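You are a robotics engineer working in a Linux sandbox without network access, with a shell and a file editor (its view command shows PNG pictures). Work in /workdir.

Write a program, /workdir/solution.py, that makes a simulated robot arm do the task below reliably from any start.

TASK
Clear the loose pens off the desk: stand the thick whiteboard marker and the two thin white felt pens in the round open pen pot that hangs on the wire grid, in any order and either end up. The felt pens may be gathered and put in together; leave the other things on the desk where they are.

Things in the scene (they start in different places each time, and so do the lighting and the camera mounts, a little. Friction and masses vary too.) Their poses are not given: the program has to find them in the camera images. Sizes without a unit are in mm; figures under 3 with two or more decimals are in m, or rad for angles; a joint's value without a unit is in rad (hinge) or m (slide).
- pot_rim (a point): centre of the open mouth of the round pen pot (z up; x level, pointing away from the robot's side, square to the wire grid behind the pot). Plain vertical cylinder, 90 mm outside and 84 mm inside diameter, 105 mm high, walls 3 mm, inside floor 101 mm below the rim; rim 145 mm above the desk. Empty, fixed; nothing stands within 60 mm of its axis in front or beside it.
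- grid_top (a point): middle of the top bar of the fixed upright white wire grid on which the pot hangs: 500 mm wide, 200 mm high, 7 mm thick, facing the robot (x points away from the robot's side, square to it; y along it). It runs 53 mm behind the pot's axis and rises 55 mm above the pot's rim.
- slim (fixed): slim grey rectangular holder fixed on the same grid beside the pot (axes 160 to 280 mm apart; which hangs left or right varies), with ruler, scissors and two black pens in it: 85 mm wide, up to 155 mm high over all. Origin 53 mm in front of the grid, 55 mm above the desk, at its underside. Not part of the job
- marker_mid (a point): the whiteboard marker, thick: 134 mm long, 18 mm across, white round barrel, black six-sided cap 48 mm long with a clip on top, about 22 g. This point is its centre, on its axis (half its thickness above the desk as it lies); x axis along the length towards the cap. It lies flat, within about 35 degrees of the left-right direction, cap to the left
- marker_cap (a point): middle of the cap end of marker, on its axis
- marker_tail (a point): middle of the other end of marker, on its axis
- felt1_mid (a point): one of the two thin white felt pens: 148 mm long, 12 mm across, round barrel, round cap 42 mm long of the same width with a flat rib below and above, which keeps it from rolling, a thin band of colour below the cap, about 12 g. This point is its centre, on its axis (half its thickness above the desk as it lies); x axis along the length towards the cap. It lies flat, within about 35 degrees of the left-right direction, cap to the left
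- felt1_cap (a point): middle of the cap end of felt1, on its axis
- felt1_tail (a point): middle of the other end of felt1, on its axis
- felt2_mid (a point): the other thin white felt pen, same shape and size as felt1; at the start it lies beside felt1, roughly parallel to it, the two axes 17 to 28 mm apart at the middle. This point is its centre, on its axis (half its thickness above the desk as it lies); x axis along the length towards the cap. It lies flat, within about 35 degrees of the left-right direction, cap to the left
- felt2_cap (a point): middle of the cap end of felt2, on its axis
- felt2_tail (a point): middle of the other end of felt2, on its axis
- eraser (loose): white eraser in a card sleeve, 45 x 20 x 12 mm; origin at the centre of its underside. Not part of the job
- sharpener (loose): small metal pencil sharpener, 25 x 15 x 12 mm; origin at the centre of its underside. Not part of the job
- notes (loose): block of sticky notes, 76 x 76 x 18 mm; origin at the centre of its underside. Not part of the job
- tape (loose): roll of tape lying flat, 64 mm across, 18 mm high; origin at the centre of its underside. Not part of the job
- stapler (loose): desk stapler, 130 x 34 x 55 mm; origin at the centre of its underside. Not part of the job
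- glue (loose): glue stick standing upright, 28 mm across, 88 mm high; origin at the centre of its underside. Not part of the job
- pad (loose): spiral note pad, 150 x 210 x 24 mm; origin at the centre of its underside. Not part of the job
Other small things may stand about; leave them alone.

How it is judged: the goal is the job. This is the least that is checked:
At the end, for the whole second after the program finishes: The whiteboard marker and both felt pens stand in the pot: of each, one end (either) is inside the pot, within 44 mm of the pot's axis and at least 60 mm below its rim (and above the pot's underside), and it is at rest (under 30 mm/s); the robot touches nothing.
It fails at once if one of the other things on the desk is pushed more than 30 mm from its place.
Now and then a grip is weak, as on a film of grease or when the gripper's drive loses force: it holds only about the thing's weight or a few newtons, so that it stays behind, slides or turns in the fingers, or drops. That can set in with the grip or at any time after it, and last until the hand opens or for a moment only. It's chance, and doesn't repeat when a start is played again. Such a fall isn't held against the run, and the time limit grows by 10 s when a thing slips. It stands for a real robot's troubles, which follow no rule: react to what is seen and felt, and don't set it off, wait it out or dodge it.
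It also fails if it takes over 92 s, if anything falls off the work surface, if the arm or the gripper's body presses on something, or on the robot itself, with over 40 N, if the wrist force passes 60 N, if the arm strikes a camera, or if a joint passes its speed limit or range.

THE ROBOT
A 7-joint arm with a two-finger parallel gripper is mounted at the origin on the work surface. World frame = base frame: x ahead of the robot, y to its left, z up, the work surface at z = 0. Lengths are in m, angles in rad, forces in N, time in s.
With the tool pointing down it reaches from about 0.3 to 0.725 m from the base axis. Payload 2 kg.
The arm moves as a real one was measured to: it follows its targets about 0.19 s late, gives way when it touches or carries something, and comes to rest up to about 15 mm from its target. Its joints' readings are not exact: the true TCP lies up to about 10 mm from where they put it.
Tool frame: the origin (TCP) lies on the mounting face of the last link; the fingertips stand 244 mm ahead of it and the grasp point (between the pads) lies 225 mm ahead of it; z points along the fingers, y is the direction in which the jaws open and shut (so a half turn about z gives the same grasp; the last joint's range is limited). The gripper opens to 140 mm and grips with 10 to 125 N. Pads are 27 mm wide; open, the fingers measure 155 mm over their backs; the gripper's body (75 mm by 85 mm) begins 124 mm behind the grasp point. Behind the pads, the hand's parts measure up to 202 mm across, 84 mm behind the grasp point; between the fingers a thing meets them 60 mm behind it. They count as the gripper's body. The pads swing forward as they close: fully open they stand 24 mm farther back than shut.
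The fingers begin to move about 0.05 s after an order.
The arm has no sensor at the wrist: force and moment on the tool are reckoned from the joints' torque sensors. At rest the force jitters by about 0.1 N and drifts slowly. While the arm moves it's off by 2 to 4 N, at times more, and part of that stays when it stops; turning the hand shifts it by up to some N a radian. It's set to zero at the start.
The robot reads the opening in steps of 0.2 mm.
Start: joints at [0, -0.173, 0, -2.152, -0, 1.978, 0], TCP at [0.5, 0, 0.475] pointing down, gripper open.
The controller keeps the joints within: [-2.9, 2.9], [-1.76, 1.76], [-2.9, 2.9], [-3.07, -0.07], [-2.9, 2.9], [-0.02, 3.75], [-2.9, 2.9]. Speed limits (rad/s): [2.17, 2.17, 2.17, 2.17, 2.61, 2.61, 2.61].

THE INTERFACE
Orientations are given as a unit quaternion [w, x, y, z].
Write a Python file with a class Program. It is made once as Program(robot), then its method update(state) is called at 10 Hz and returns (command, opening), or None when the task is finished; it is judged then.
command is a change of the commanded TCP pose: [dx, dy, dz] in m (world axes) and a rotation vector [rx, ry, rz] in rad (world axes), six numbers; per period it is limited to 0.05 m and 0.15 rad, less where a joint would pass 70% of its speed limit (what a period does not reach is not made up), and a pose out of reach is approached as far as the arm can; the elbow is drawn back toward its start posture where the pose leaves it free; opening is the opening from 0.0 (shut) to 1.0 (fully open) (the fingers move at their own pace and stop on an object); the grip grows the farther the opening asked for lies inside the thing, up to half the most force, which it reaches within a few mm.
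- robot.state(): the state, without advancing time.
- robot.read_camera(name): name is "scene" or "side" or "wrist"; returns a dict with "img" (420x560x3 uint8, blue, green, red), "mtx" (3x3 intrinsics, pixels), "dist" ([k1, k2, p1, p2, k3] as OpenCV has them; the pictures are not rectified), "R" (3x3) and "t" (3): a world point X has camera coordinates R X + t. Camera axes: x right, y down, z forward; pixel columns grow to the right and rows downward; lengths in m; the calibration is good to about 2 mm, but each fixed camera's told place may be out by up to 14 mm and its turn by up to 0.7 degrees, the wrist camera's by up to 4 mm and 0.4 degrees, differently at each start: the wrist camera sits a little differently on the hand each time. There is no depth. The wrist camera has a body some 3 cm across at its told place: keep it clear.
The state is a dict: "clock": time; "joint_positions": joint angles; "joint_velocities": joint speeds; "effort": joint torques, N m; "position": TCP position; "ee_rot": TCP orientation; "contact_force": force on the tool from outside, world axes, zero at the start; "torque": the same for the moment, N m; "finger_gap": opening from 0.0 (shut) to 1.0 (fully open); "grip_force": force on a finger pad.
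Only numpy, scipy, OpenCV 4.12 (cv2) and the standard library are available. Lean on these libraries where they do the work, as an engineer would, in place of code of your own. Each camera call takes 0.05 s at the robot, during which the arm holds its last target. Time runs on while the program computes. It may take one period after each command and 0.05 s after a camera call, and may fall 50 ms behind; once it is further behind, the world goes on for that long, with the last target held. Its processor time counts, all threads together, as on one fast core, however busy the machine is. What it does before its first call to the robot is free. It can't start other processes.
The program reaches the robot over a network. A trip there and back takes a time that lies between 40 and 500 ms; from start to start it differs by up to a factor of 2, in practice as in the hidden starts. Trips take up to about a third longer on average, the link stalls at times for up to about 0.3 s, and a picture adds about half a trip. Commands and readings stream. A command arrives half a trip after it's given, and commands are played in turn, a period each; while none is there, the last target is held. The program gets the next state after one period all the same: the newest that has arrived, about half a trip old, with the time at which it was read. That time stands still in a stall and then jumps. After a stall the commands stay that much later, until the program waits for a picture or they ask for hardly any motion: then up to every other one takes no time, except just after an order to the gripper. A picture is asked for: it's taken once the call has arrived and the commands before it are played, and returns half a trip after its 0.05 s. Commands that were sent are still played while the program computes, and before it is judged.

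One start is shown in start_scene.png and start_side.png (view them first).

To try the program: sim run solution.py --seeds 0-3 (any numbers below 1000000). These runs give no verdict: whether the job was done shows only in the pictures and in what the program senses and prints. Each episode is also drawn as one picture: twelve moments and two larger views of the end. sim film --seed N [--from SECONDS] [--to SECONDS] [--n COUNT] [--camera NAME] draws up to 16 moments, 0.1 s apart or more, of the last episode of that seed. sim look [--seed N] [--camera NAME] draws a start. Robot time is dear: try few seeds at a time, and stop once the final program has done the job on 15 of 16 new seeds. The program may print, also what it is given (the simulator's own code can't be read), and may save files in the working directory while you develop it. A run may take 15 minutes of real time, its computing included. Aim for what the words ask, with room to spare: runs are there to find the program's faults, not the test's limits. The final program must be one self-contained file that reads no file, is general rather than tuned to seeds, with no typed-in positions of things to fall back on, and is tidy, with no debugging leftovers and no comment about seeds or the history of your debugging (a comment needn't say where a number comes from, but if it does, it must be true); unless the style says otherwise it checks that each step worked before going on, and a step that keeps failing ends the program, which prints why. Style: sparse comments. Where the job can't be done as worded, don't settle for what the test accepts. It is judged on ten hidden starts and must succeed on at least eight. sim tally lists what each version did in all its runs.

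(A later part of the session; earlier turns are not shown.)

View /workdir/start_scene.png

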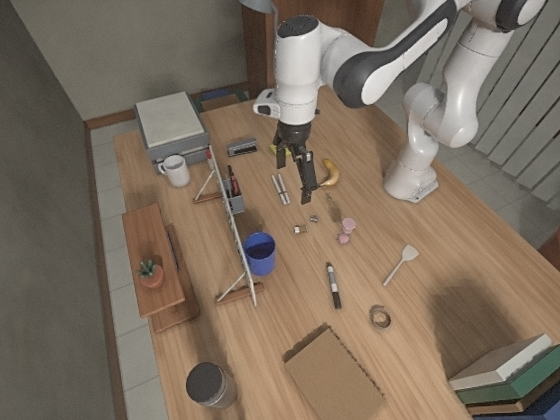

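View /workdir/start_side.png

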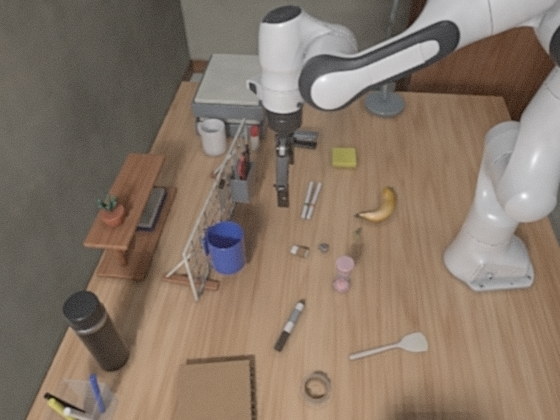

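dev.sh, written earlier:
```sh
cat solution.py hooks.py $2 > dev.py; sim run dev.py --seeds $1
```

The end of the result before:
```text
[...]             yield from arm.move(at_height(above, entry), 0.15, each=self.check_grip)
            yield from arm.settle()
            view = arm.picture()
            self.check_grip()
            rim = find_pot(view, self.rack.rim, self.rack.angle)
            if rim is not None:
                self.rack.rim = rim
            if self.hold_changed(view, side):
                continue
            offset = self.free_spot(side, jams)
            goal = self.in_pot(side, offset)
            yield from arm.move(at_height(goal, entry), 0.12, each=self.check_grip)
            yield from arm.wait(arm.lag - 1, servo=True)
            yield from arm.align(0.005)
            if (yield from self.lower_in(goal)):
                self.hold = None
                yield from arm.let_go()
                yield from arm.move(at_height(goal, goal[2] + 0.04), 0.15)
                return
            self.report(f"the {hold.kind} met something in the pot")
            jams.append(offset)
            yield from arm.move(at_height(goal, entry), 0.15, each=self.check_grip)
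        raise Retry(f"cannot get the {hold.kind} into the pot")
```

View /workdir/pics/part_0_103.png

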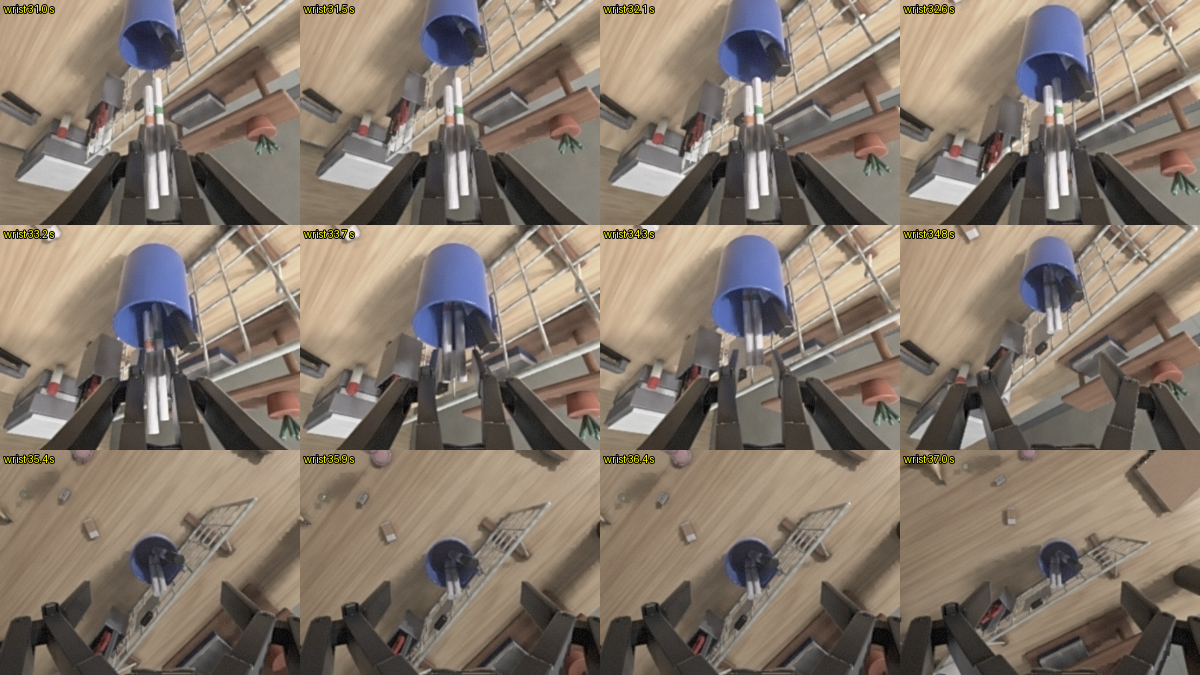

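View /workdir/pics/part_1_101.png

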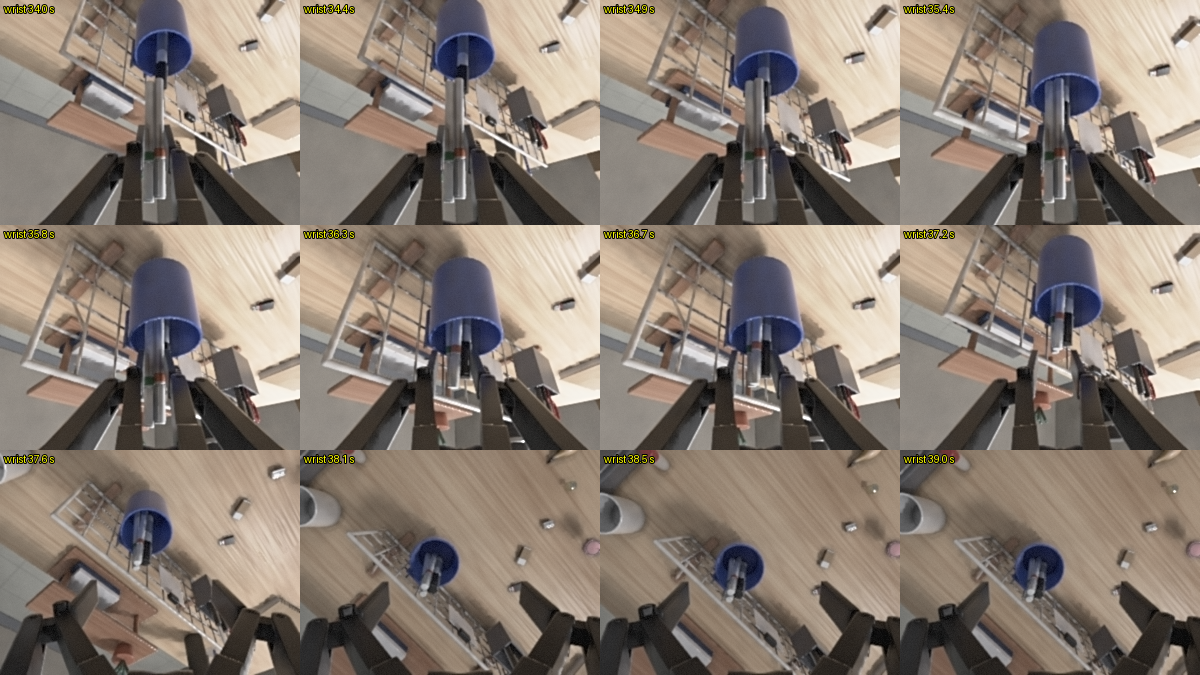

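```bash
cd /workdir && sed -n 348,795p solution.py
```

```bash
cd /workdir && cat t10.py hooks.py dev.sh ends.py ed.py; ls data | wc -l; sim tally | tail -20
```

```text
    rim = guess

    def misfit(shift):
        outline = pot_outline(view, rim + shift - 1)
        pixels = [cv2.pointPolygonTest(outline, tuple(p), True) for p in edges]
        return np.r_[pixels, [(rim[2] + shift[2] - 1 - RIM_Z) * noise / 0.012] * 16]

    for reach, noise in ((40, 6), (18, 3), (7, 1), (4, 1)):
        blocked = view.hidden.copy()
        if noise == 1:  # the bracket behind the pot is blue too
            bracket = strip([-0.018, 0, 0.018], np.linspace(-0.06, -0.01, 6)) @ [heading(grid + np.pi / 2), UP]
            view.paint(blocked, rim + 0.048 * heading(grid) + bracket, 0.006, 1)
        edges = pot_edges(view, rim, reach, blocked)
        if len(edges) < 20:
            return None
        fit = least_squares(misfit, np.ones(3), diff_step=2e-4, loss="cauchy", f_scale=noise,
                            x_scale=0.01, max_nfev=8)
        rim = rim + fit.x - 1
    return rim if (abs(fit.fun[:-16]) < 1.5).sum() >= 22 and abs(rim[2] - RIM_Z) < 0.02 else None


def find_grid(view, rim):
    """Heading square to the grid, at which its level wires lie on thin white lines, and the
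    side of the pot to which it runs farther."""
    wires = view.grey - cv2.blur(view.grey, (15, 15))
    across = np.linspace(-0.36, 0.36, 120)
    heights = np.linspace(0.003, GRID_TOP - 0.003, 5)[:, None, None] * UP
    backs = GRID_BACK + np.linspace(-0.012, 0.012, 13)[:, None, None, None]

    def profile(angle):
        points = rim * [1, 1, 0] + backs * heading(angle) + heights + np.outer(across, heading(angle + np.pi / 2))
        return max(view.sample(wires, points).mean(1), key=np.sum)

    angle = max(rad(np.arange(-30, 30.1, 0.75)), key=lambda a: profile(a).sum())
    return angle, np.sign(profile(angle) @ across)


def find_holder(silhouettes, rim, grid, side):
    """How far along the grid from the pot the slim holder hangs."""
    face = strip(np.linspace(-0.04, 0.04, 9), np.linspace(-0.08, -0.005, 6)) @ [heading(grid + np.pi / 2), UP]

    def score(along):
        points = rim + 0.01 * heading(grid) + along * heading(grid + np.pi / 2) + face
        return sum(np.minimum(s.clearance(points), 0.006).mean() for s in silhouettes)

    return min(side * np.linspace(0.16, 0.28, 25), key=score)


@dataclass
class Rack:
    """The pot's mouth, the heading square to the grid, and how far along it the slim holder hangs."""
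    rim: np.ndarray
    angle: float
    holder: float

    def distance(self, points):
        """From each point to the nearest of the pot, the grid and the holder."""
        def outside(*excess):
            return np.linalg.norm(np.maximum(excess, 0), axis=0)

        z, offset = points[..., 2], points - self.rim
        back, along = offset @ heading(self.angle), offset @ heading(self.angle + np.pi / 2)
        pot = outside(np.hypot(back, along) - POT_R, z - RIM_Z, POT_BASE_Z - z)
        grid = outside(abs(back - GRID_BACK) - 0.004, z - GRID_TOP, abs(along) - 0.42)
        holder = outside(abs(back - 0.022) - 0.031, abs(z - 0.135) - 0.08, abs(along - self.holder) - 0.055)
        return np.minimum.reduce([pot, grid, holder])

    def holder_outline(self, view):
        box = np.array(list(product((0.0, GRID_BACK), self.holder + np.array([-0.048, 0.048]), (0.055, 0.21))))
        corners = self.rim * [1, 1, 0] + box @ [heading(self.angle), heading(self.angle + np.pi / 2), UP]
        return cv2.convexHull(np.float32(view.project(corners)[0].clip(-3000, 3000)))


def pot_contents(view, rim):
    """Mask of what stands in the pot, the area (m^2) of the mouth that it covers, and how many
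    of the felt pens' colour bands show there."""
    ring, depth = view.project(rim + (POT_INNER - 0.003) * CIRCLE)
    mouth = cv2.fillConvexPoly(np.zeros_like(view.blue), np.int32(ring.round()), 1) > view.hidden
    pixel = (depth.mean() / view.K[0, 0]) ** 2
    if not mouth.any():
        raise Retry("cannot see into the pot")
    paleness = view.warm + 5 * view.green
    excess = np.exp(view.log[..., 0]) - np.exp(view.log[..., 1])
    mask = (paleness > 0.52 * np.percentile(paleness[mouth], 25)) | (excess < 0.35 * np.median(excess[mouth]))
    mask = cv2.morphologyEx(np.uint8(mask & mouth), cv2.MORPH_OPEN, np.ones((3, 3), np.uint8))
    mask = cv2.morphologyEx(mask, cv2.MORPH_CLOSE, np.ones((11, 11), np.uint8))
    orange, green = (view.warm / 2 - view.green > 0.16) & (view.green < -0.04), view.green > 0.04
    bands = sum((colour & mouth).sum() * pixel > 12e-6 for colour in (orange, green))
    return mask, mask.sum() * pixel, int(bands)


@dataclass
class Hold:
    """Pens in the hand, in the order of the tool's y axis. Their leading ends lie `lengths` from the
    fingertips, at `angle` from the fingers' direction, counted towards the camera."""
    kind: str
    angle: float
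    lengths: np.ndarray
    caps: np.ndarray  # 1 where the cap leads, else -1

    @property
    def count(self):
        return len(self.lengths)

    def direction(self):
        return np.array([-np.sin(self.angle), 0.0, np.cos(self.angle)])

    def sideways(self):
        return (np.arange(self.count) - (self.count - 1) / 2) * WIDTH[self.kind]


def see_hold(view, tips, rot, hold):
    """The hold as it looks now. The pens can only turn and slide in the plane between the pads,
    so each such pose is scored by the edges and markings it explains."""
    def edges(dx, dy):
        smooth = cv2.blur(view.log, (1 + 6 * dy, 1 + 8 * dx))
        steps = np.linalg.norm(cv2.Sobel(smooth, cv2.CV_32F, dx, dy, scale=1 / 8), axis=2)
        return np.minimum(cv2.dilate(steps, np.ones((1 + 2 * dy, 1 + 2 * dx))) / (0.06 + 0.04 * dy), 1)

    sides, ends, blue = edges(1, 0), edges(0, 1), np.float32(view.warm < -0.2)
    band = np.clip(np.maximum(view.warm - 0.3, 2 * view.green) / 0.15, 0, 1)
    full, r, y = LENGTH[hold.kind], WIDTH[hold.kind] / 2, rot[:, 1]
    free_rows = view.project(tips - PAD_HALF * rot[:, 0])[0][1] - 6
    angles, lengths = np.meshgrid(hold.angle + rad(np.arange(-72, 73, 3)), np.arange(0.02, full, 0.002))
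    axes = (np.cos(angles)[..., None] * rot[:, 2] - np.sin(angles)[..., None] * rot[:, 0])[:, :, None]

    def score(centre, cap):
        def at(behind_lead):
            return centre + (lengths[..., None] - behind_lead)[..., None] * axes

        def seen(layer, *from_middle):
            points = at(full / 2 - cap * np.array(from_middle))
            facing = np.cross(axes, y)
            facing = facing * r * np.sign(((view.eye - points) * facing).sum(-1, keepdims=True))
            return view.sample(layer, points + facing, 0.4).mean(-1)

        stations = np.arange(0.003, full, 0.003)
        shaft = at(stations)
        rows = view.project(shaft)[0][..., 1]
        in_view = (rows > 0) & (rows < free_rows)
        outline = np.minimum(view.sample(sides, shaft + r * y), view.sample(sides, shaft - r * y))
        outline -= 0.45 + view.sample(blue, shaft)
        total = (outline * in_view * abs(np.gradient(rows, axis=-1))).sum(-1) / 50
        total += 1.6 * seen(ends, -full / 2, full / 2)
        if hold.kind == "felt":
            plain = (abs(stations - full / 2) < full / 2 - 0.006) & (abs(stations - full / 2 + cap * BAND) > 0.011)
            total -= 0.6 * (view.sample(ends, shaft) * in_view * plain).max(-1)
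            return total + 1.5 * seen(band, BAND - .003, BAND, BAND + .003)
        for white, dark, step in ((.015, .023, 0.5), (.002, -.006, 0.25), (-.049, -.041, 0.25)):
            total += 0.6 * np.clip((seen(view.light, white) - seen(view.light, dark)) / step, -0.5, 1)
        return total

    near = tips + np.linspace(0.012, 0.04, 8)[:, None] * (rot @ hold.direction())
    walls = np.r_[hold.sideways() - r, hold.sideways()[-1] + r]
    shift = max(np.linspace(-0.005, 0.005, 21),
                key=lambda s: view.sample(sides, near + (s + walls)[:, None, None] * y).mean() - 20 * abs(s))
    poses = []
    for across, length, cap in zip(hold.sideways(), hold.lengths, hold.caps):
        change = np.maximum(abs(angles - hold.angle) / rad(5), abs(lengths - length) / 0.008)
        scores = score(tips + (across + shift) * y, cap)
        best = (scores - 0.25 * (change > 1) - 0.02 * change).argmax()
        poses.append((angles.flat[best], lengths.flat[best]) if change.flat[best] > 1 else (hold.angle, length))
    return np.array(poses).T


@dataclass
class Grasp:
    pens: list
    yaw: float
    tilt: float
    shift: float  # of the fingertips from the pens' middle, away from the end that will lead
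    margin: float  # between the pens and each open finger
    standoff: float  # the hand comes down, and goes up, this much farther back along the pens

    def lead(self):
        return np.sign(self.tilt) * heading(self.yaw)

    def pose(self, height=0.0, back=0.0):
        tips = np.mean([p.mid for p in self.pens], axis=0) - (self.shift + back) * self.lead()
        return np.r_[tips[:2], PAD_HALF * np.sin(abs(self.tilt)) + height, self.yaw, self.tilt]

    def gap(self):
        across = [p.mid @ heading(self.yaw + np.pi / 2) for p in self.pens]
        return np.ptp(across) + WIDTH[self.pens[0].kind] + 2 * self.margin

    def hold(self):
        kind, lead = self.pens[0].kind, self.lead()
        pens = sorted(self.pens, key=lambda p: -p.mid @ heading(self.yaw + np.pi / 2))
        return Hold(kind, -np.sign(self.tilt) * (np.pi / 2 - abs(self.tilt)),
                    np.array([(p.mid - self.pose()[:3]) @ lead + LENGTH[kind] / 2 - 0.004 for p in pens]),
                    np.array([np.sign(heading(p.angle) @ lead) for p in pens]))


def common_axis(pens, near):
    """Mean direction of the pens, taken the way round that is nearest to `near`."""
    return near + np.mean([wrap(2 * (p.angle - near)) / 2 for p in pens])


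def side_by_side(a, b):
    axis = common_axis([a, b], a.angle)
    apart = b.mid - a.mid
    return (a.kind == b.kind and abs(axis - a.angle) < rad(10) and abs(apart @ heading(axis)) < 0.045
            and 0.009 < abs(apart @ heading(axis + np.pi / 2)) < 0.045)


def arc(start, goal, count):
    """Poses from start to goal that cross over at the higher of their two heights."""
    corner = at_height(start if start[2] < goal[2] else goal, max(start[2], goal[2]))
    return BPoly(np.array([start, corner, corner, goal])[:, None], [0, 1])(np.linspace(0, 1, count))


def carry_path(start, goal, count):
    """Like `arc`, but over the open desk for as long as possible, nearing the pot from the front."""
    corner, front = at_height(start, goal[2]), goal.copy()
    front[0] = np.clip(start[0], goal[0] - 0.16, goal[0])
    return BPoly(np.array([start, corner, corner, front, goal])[:, None], [0, 1])(np.linspace(0, 1, count))


def at_height(pose, z):
    return np.r_[pose[:2], z, pose[3:]]


def reachable(pose):
    joints = predict_joints(Q_START, arc(SURVEY, pose, 24))
    tcp, rot, _ = forward_kinematics(joints[-1])
    return ((joints > Q_MIN + 0.12).all() and (joints < Q_MAX - 0.12).all()
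            and np.linalg.norm(tcp + TIP * rot[:, 2] - pose[:3]) < 0.003)


class Arm:
    """Motion primitives, as generators that yield one command a period."""

    def __init__(self, robot, state):
        self.robot, self.state = robot, state
        self.pose = np.array([0.5, 0.0, 0.475 - TIP, 0.0, 0.0])
        self.rot = tool_rot(0.0, 0.0)
        self.tcp = self.pose[:3] + TIP * UP
        self.trim = np.zeros(6)
        self.opening = FULL_GAP
        self.lag = 4
        self.past = [self.pose] * 12

    @property
    def gap(self):
        return self.state["finger_gap"] * FULL_GAP

    @property
    def grip(self):
        return self.state["grip_force"]

    @property
    def force(self):
        return np.array(self.state["contact_force"])

    def measured(self):
        rot = Rotation.from_quat(self.state["ee_rot"], scalar_first=True).as_matrix()
        return self.state["position"] + TIP * rot[:, 2], rot

    def picture(self, name="wrist"):
        shot = self.robot.read_camera(name)
        self.state = self.robot.state()
        if name != "wrist":
            return View(shot)
        tips, rot = self.measured()
        hand = hand_spheres(self.gap)
        return View(shot, np.c_[tips + hand[:, :3] @ rot.T, hand[:, 3]])

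    def step(self, pose, servo=False):
        """With servo, the arm's standing error is trimmed out across the direction of travel."""
        if servo:
            due = self.past[-self.lag]
            tips, rot = self.measured()
            error, travel = due[:3] - tips, pose[:3] - self.past[-self.lag - 2][:3]
            if np.linalg.norm(travel) > 0.002:
                error -= travel * (travel @ error) / (travel @ travel)
            turn = rotvec(tool_rot(*due[3:]) @ rot.T)
            self.trim += np.r_[np.clip(error, -0.01, 0.01), 0.5 * np.clip(turn, -0.03, 0.03)] * 0.8 / self.lag
            self.trim = np.clip(self.trim, -TRIM_LIMIT, TRIM_LIMIT)
        rot = cv2.Rodrigues(self.trim[3:])[0] @ tool_rot(*pose[3:])
        tcp = pose[:3] + self.trim[:3] - TIP * rot[:, 2]
        command = np.r_[tcp - self.tcp, rotvec(rot @ self.rot.T)]
        command /= max(1, np.linalg.norm(command[:3]) / 0.049, np.linalg.norm(command[3:]) / 0.148)
        self.tcp, self.rot = self.tcp + command[:3], cv2.Rodrigues(command[3:])[0] @ self.rot
        self.pose, self.past = pose, self.past[1:] + [pose]
        yield command, self.opening / FULL_GAP

    def wait(self, periods, servo=False):
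        """Hold for so many fresh readings."""
        while periods > 0:
            clock = self.state["clock"]
            yield from self.step(self.pose, servo)
            periods -= self.state["clock"] > clock

    def settle(self):
        yield from self.wait(self.lag - 1)
        for _ in range(10):
            if np.abs(self.state["joint_velocities"]).max() < 0.05:
                break
            yield from self.wait(1)

    def align(self, tolerance):
        """Trim until the fingertips are where they were sent."""
        for _ in range(12):
            if np.linalg.norm(self.measured()[0] - self.pose[:3]) < tolerance:
                break
            yield from self.wait(1, servo=True)

    def plan(self, goal, speed, shape):
        """One pose a period, as fast as `speed`, the turn limit and the joints allow, with soft ends."""
        knots = shape(self.pose, goal, 30)
        steps = np.diff(knots, axis=0)
        cost = np.maximum(np.linalg.norm(steps[:, :3], axis=1) / speed, np.linalg.norm(steps[:, 3:], axis=1) / 1.4)
        if speed > 0.2:
            joints = predict_joints(self.state["joint_positions"], np.vstack([knots[0], knots]))[2:]
            cost = np.maximum(cost, (abs(np.diff(joints, axis=0)) / (0.6 * Q_SPEED)).max(1))
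        clock = np.r_[0, np.cumsum(cost + 1e-9)]
        pace = np.convolve(np.ones(int(np.ceil(clock[-1] / PERIOD))), [1, 2, 2, 1] if speed > 0.2 else [1, 1])
        ticks = np.cumsum(pace) / pace.sum() * clock[-1]
        return np.column_stack([np.interp(ticks, clock, column) for column in knots.T])

    def move(self, goal, speed=0.45, shape=np.linspace, servo=False, each=lambda: False):
        """Calls `each` every period and stops, returning False, if that says so.
        A hard knock backs the arm off and ends the attempt."""
        done, limit = [self.pose], max(22, np.linalg.norm(self.force) + 8)
        for pose in self.plan(np.array(goal, float), speed, shape):
            if speed > 0.2:
                self.trim *= 0.85
            yield from self.step(pose, servo)
            done.append(pose)
            if np.linalg.norm(self.force) > limit:
                for back in done[:-2 * self.lag - 2:-2]:
                    yield from self.step(back)
                raise Retry("the hand met something")
            if each():
                return False
        return True

    def open_when_clear(self):
        if self.pose[2] > GRID_TOP + 0.05:
            self.opening = FULL_GAP

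    def touch_down(self):
        """Lower the fingertips until the desk pushes back, and leave them resting on it."""
        forces = [self.force[2]]
        while self.pose[2] > -0.035:
            yield from self.step(self.pose - [0, 0, 0.011 / max(self.lag, 4), 0, 0], servo=True)
            forces.append(self.force[2])
            base = np.median(forces[:self.lag])
            if min(forces[-2:]) > base + 4.5 and self.measured()[0][2] < 0.03 or forces[-1] > 14:
                yield from self.step(self.pose + [0, 0, 0.009, 0, 0])
                return
        raise Retry("the fingers did not find the desk")

    def work_fingers(self, gap, pace):
        while abs(gap - self.opening) > 1e-6:
            self.opening += np.clip(gap - self.opening, -pace * PERIOD, pace * PERIOD)
            yield from self.step(self.pose)

    def let_go(self):
        self.opening = self.gap
        yield from self.work_fingers(self.gap + RELEASE, 0.07)
        yield from self.wait(self.lag - 2)


class Program:
    def __init__(self, robot):
        self.robot = robot
        self.arm = self.script = None
        self.rack = None
        self.clutter = []
        self.loose = []
        self.potted = dict.fromkeys(COUNT, 0)
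        self.contents, self.covered, self.filled = None, 0.0, False
        self.hold = self.last_held = self.home = self.missed = self.way_out = None

    def update(self, state):
        if self.arm is None:
            self.arm = Arm(self.robot, state)
            self.script = self.run()
        self.arm.state = state
        return next(self.script, None)

    def report(self, text):
        print(f"{self.arm.state['clock']:5.1f} s: {text}")

    def hurried(self):
        return self.arm.state["clock"] > TIME_LIMIT - 7

    def run(self):
        setbacks, task = 0, self.map_scene
        while True:
            try:
                yield from task()
            except (Retry, Failure) as why:
                setbacks += 1
                if isinstance(why, Failure) or setbacks > MAX_SETBACKS or self.rack is None:
                    return self.report(f"giving up: {why}")
                self.report(why)
                task = self.search
                continue
            if self.loose:
                task = self.transfer
            elif task == self.search:
                return self.report("the desk is clear and the pens are in the pot")
            elif self.hurried() and not self.lost():
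                return self.report("all pens were put in; no time is left for a last look")
            else:
                task = self.search

    # Looking

    def map_scene(self):
        arm = self.arm
        start = arm.state["clock"]
        views = [arm.picture(name) for name in ("scene", "side", "wrist")]
        trip = ((arm.state["clock"] - start) / 3 - 0.05) / 1.5
        arm.lag = int(np.clip(round((trip + 0.25) / PERIOD), 4, 9))
        for pose in (SURVEY, SEARCH[0]):
            view = yield from self.picture_from(pose)
            rim = find_pot(view)
            if rim is not None:
                break
        else:
            raise Failure("cannot find the pot")
        angle, side = find_grid(view, rim)
        holder = find_holder([Silhouette(v, v.clutter([], 0)) for v in views + [view]], rim, angle, side)
        self.rack = Rack(rim, angle, holder)
        self.take_stock(view)
        self.clutter += [Silhouette(v, v.clutter(self.loose, slack), slack)
                         for v, slack in zip(views, (0.01, 0.01, 0.003))]

    def picture_from(self, pose):
        arm = self.arm
        yield from arm.move(pose, shape=arc, each=arm.open_when_clear)
        yield from arm.settle()
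        return arm.picture()

    def take_stock(self, view):
        """Note the pens and the clutter in a picture."""
        pens = find_pens(view, view.on_plane([[280, 170]], 0)[0], 0.45, self.rack)
        self.clutter.append(Silhouette(view, view.clutter(pens, 0.003), 0.003))
        known = list(self.loose)
        for pen in sorted(pens, key=lambda p: -p.score):
            twins = [p for p in known if p.kind == pen.kind and np.linalg.norm(p.mid - pen.mid) < 0.03]
            if twins:
                known.remove(min(twins, key=lambda p: np.linalg.norm(p.mid - pen.mid)))
            elif sum(p.kind == pen.kind for p in self.loose) < COUNT[pen.kind]:
                if pen.kind in self.lost() or pen.score > SURE_FIT:
```

```text
from t2 import *
o=[[],[]]
for f in sorted(glob.glob('data/hold*'))[-11:]:
    l,p=pickle.load(open(f.replace('hold_','run_'),'rb'));H=pickle.load(open(f,'rb'))
    for i,h in H:
        if i+1>=len(p) or p[i+1][2]['finger_gap']<.9: continue
        n,sh,st=p[i+1];v=View(sh,hand(st));r=find_pot(v)
        if r is None: print('none');continue
        m,a,b=pot_contents(v,r);u=np.int32(v.project(r)[0])
        c=lambda x:cv2.resize(x[u[1]-65:u[1]+65,u[0]-65:u[0]+65],(195,195))
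        im=v.img.copy();im[m>0,2]=255;im=c(im);cv2.putText(im,'%d %d'%(a*1e6,b),(5,20),0,.6,(0,255,255),2)
        o[0].append(np.vstack([c(v.img),im]))
mont(o[0],10,'m.png')

import pickle as _p, time as _t
np.set_printoptions(precision=4,suppress=True,linewidth=170)
_P=Program
class _R:
    def __init__(s,r): s.r=r; s.pics=[]; s.holds=[]
    def state(s): return s.r.state()
    def read_camera(s,n):
        x=s.r.read_camera(n); s.pics.append((n,x,s.r.state())); return x
class Program(_P):
    def __init__(s,robot): s.rr=_R(robot); _P.__init__(s,s.rr); s.log=[]
    def update(s,st):
        try: c=_P.update(s,st)
        except Exception:
            import traceback; print(traceback.format_exc()); c=None
        s.log.append((st,s.arm.pose.copy(),s.arm.opening,s.arm.trim.copy()))
        if c is None or (st['clock']>91 and not hasattr(s,'sv')):
            s.sv=1
            f='data/run_%d.pkl'%(_t.time_ns()//10**7); _p.dump((s.log,s.rr.pics),open('/workdir/'+f,'wb')); _p.dump(s.rr.holds,open('/workdir/'+f.replace('run_','hold_'),'wb')); print(f)
        return c
cat solution.py hooks.py $2 > dev.py; sim run dev.py --seeds $1
import cv2,sys,glob,os
from mont import mont
o=[]
for s in range(int(sys.argv[1]),int(sys.argv[2])+1):
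    f=max(glob.glob('pics/film_*_%d.png'%s),key=os.path.getmtime);im=cv2.imread(f)[675:].copy();cv2.putText(im,str(s),(250,30),0,1,(0,255,255),2);o.append(im)
mont(o,2,'m.png')
s=open('solution.py').read()
def rep(a,b,new):
    global s
    i=s.index(a);j=s.index(b,i);s=s[:i]+new+s[j:]
def sub(a,b):
    global s
    assert a in s,a
    s=s.replace(a,b)
def save(): open('solution.py','w').write(s)
47
version 1, probe.py: 2 runs, on seeds 0-1; peak wrist force 0 N, highest fall 0 mm
version 2, probe2.py: 1 runs, on seeds 2; peak wrist force 25 N, highest fall 0 mm
version 3, dev.py: 1 runs, on seeds 2; peak wrist force 13 N, highest fall 42 mm
version 4, dev.py: 6 runs, on seeds 3-8; peak wrist force 29 N, highest fall 47 mm
version 5, dev.py: 1 runs, on seeds 5; peak wrist force 14 N, highest fall 0 mm
version 6, dev.py: 2 runs, on seeds 5,8; peak wrist force 18 N, highest fall 1 mm
version 7, dev.py: 4 runs, on seeds 3-6; peak wrist force 15 N, highest fall 37 mm
version 8, dev.py: 2 runs, on seeds 9-10; peak wrist force 17 N, highest fall 35 mm
version 9, dev.py: 3 runs, on seeds 11-13; peak wrist force 18 N, highest fall 201 mm
version 10, dev.py: 2 runs, on seeds 14-15; peak wrist force 33 N, highest fall 88 mm
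version 11, dev.py: 6 runs, on seeds 16-21; peak wrist force 18 N, highest fall 140 mm
version 12, solution.py as it stands: 8 runs, on seeds 100-107; peak wrist force 23 N, highest fall 42 mm
```

```bash
cd /workdir && cat work.py hooks.py > dev.py; sim run dev.py --seeds 101,103,106 2>&1 | tail -60; cat t2.py | head -30
```

```text
     26.7 s: DBG corr [0.0004 0.0097 0.     0.0137 0.    ] down [ 0.0027 -0.0013  0.002 ] F [-7.0409 -2.0176 11.8237]
     27.7 s: DBG shut gap 0.0225 17.5
     32.1 s: DBG rim [ 0.6493 -0.1482  0.1497] gap 0.0222 13.8 hold felt 0.960 [0.0748 0.0712] [-1. -1.]
     32.1 s: DBG offset [ 0.0113 -0.0113  0.    ] 0.0103
     36.0 s: DBG in [-0.0021  0.001   0.0032] F [-2.6553  0.852  -0.3062] rest -0.3 gap 0.0222 13.8
     38.9 s: DBG inspect [ 0.6535 -0.1506  0.1513] area 1689 bands 1
     38.9 s: the felt is not to be seen in the pot
     42.8 s: DBG inspect [ 0.6547 -0.1526  0.1505] area 1651 bands 1
     52.5 s: giving up: cannot see the felt, though it may be hidden in the pot
    data/run_179922016158.pkl
seed 103: ran (50.46 s, 1.79 s of it while the program computed)
  peaks (forces smoothed over 0.04 s; joint_speed as a share of its limit): {'wrist_N': 16.37, 'joint_speed': 0.64}
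  printed:
      2.3 s: DBG Rack(rim=array([0.6238, 0.0417, 0.1477]), angle=np.float64(0.06544984694978735), holder=np.float64(-0.24000000000000002)) trip 0.09 [('felt', array([0.4978, 0.1769]), 0.85), ('felt', array([0.4703, 0.1697]), 0.79), ('marker', array([ 0.4492, -0.1679]), 0.6)]
      2.3 s: DBG grasp 1 [ 0.45   -0.165   0.0077  1.3032 -0.6109] 0.003 0.0 0.050 cost 1.8
      7.8 s: DBG corr [-0.0006  0.0071  0.      0.0512  0.    ] down [-0.0025 -0.0009  0.0032] F [-3.7308  3.9962  5.5246]
      8.8 s: DBG shut gap 0.0152 35.7
     13.3 s: DBG rim [0.6151 0.05   0.1472] gap 0.0152 34.4 hold marker 0.960 [0.066] [-1.]
     13.3 s: DBG offset [0.006  0.0104 0.    ] 0.0031
     16.1 s: DBG in [-0.0031 -0.      0.0039] F [-1.4235  1.3873  1.6968] rest -0.2 gap 0.0152 34.4
     19.1 s: DBG inspect [0.6185 0.0452 0.1494] area 136 bands 0
     19.1 s: 1 marker put in
     19.1 s: DBG grasp 2 [ 0.4832  0.1704  0.0077 -1.859  -0.6109] 0.003 0.0 0.068 cost 1.0
     25.1 s: DBG corr [-0.0074  0.0013  0.      0.0172  0.    ] down [ 0.0034  0.0013 -0.0005] F [-11.158   -4.2378  11.8078]
     26.2 s: DBG shut gap 0.0225 17.6
     29.5 s: DBG rim [0.6282 0.0468 0.1528] gap 0.0222 12.4 hold felt 0.960 [0.0804 0.0656] [1. 1.]
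     29.5 s: DBG offset [-0.001  -0.0039  0.    ] 0.0227
     33.0 s: DBG in [-0.002  -0.0003  0.004 ] F [-1.7884 -1.8331  0.6409] rest -0.4 gap 0.0222 12.4
     35.9 s: DBG inspect [0.6227 0.0397 0.1441] area 1159 bands 0
     35.9 s: the felt is not to be seen in the pot
     39.5 s: DBG inspect [0.621  0.0438 0.15  ] area 1166 bands 0
     48.9 s: giving up: cannot see the felt or the felt, though it may be hidden in the pot
    data/run_179922014984.pkl
seed 106: ran (41.63 s, 1.3 s of it while the program computed)
  peaks (forces smoothed over 0.04 s; joint_speed as a share of its limit): {'wrist_N': 15.05, 'joint_speed': 0.62}
  printed:
      2.1 s: DBG Rack(rim=array([0.6574, 0.0234, 0.1482]), angle=np.float64(-0.026179938779914945), holder=np.float64(0.18)) trip 0.08 [('felt', array([0.4584, 0.1725]), 0.9), ('felt', array([0.436 , 0.1735]), 0.84), ('marker', array([ 0.4617, -0.2142]), 0.77)]
      2.1 s: DBG grasp 1 [ 0.4611 -0.2112  0.0077  1.785  -0.6109] 0.003 0.0 0.050 cost 1.0
      8.0 s: DBG corr [ 0.0067  0.0093  0.     -0.011   0.    ] down [ 0.0021 -0.002   0.0032] F [-8.7051  0.5851 11.5478]
      9.0 s: DBG shut gap 0.0152 35.6
     12.8 s: DBG rim [0.6499 0.0314 0.1475] gap 0.0152 34.3 hold marker 0.960 [0.066] [-1.]
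     12.8 s: DBG offset [0.006  0.0104 0.    ] 0.0031
     15.4 s: DBG in [-0.0025 -0.0001  0.0024] F [-4.0669 -0.568   0.4142] rest 1.1 gap 0.0152 34.4
     18.2 s: DBG inspect [0.6539 0.027  0.151 ] area 468 bands 0
     18.2 s: 1 marker put in
     18.2 s: DBG grasp 2 [ 0.4484  0.1758  0.0077  1.1512 -0.6109] 0.003 0.0 0.065 cost 0.7
     23.8 s: DBG corr [-0.0016  0.0048  0.      0.0171  0.    ] down [-0.0005 -0.0003  0.002 ] F [-2.3202 -2.2175  8.458 ]
     24.8 s: DBG shut gap 0.0225 16.4
     29.1 s: DBG rim [0.6507 0.0318 0.1467] gap 0.0225 15.5 hold felt 0.960 [0.077 0.069] [-1. -1.]
     29.1 s: DBG offset [-0.0057 -0.0057  0.    ] 0.0178
     33.3 s: DBG in [ 0.0022 -0.0005  0.0074] F [-2.9329 -1.6215  0.1728] rest 0.8 gap 0.0225 15.5
     36.3 s: DBG inspect [0.6538 0.027  0.1508] area 1379 bands 1
     36.3 s: the felt is not to be seen in the pot
     40.0 s: DBG inspect [0.6538 0.0265 0.1518] area 1368 bands 2
     40.0 s: the desk is clear and the pens are in the pot
    data/run_179922013947.pkl
seed 101 drawn, picture: /workdir/pics/film_41_101.png
seed 103 drawn, picture: /workdir/pics/film_41_103.png
seed 106 drawn, picture: /workdir/pics/film_41_106.png
3 run
import pickle,glob,time,sys
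from solution import *
from mont import mont
np.set_printoptions(precision=4,suppress=True)
def hand(st):
    R=Rotation.from_quat(st['ee_rot'],scalar_first=True).as_matrix(); h=hand_spheres(st['finger_gap']*.14)
    return np.c_[st['position']+R[:,2]*TIP+h[:,:3]@R.T,h[:,3]]
if __name__=='__main__':
  l,p=pickle.load(open(sorted(glob.glob('data/run*'))[0],'rb'))
  d=pickle.load(open(sorted(glob.glob('data/start*'))[1],'rb'))
  G=np.array([.617,-.128,.145])
  S=[(p[i][1],p[i][2],None if i in (3,14) else G) for i in (3,6,7,8,11,12,13,14)]+[(dict(d['wrist'],img=cv2.imread(f)),d['st'],None) for f in sorted(glob.glob('looks/*'))[:8]]
  o=[]
  for sh,st,g in S:
    v=View(sh,hand(st));t=time.time();r=find_pot(v,g);print(r,time.time()-t)
    im=v.img.copy();im[v.blue>0,1]//=3
    if r is not None:
        cv2.polylines(im,[np.int32(pot_outline(v,r).round())],1,(0,255,255))
        for e in pot_edges(v,r,4): cv2.circle(im,np.int32(e.round()),1,(0,0,255),-1)
    o.append(im)
  mont(o,4,'m.png')
```

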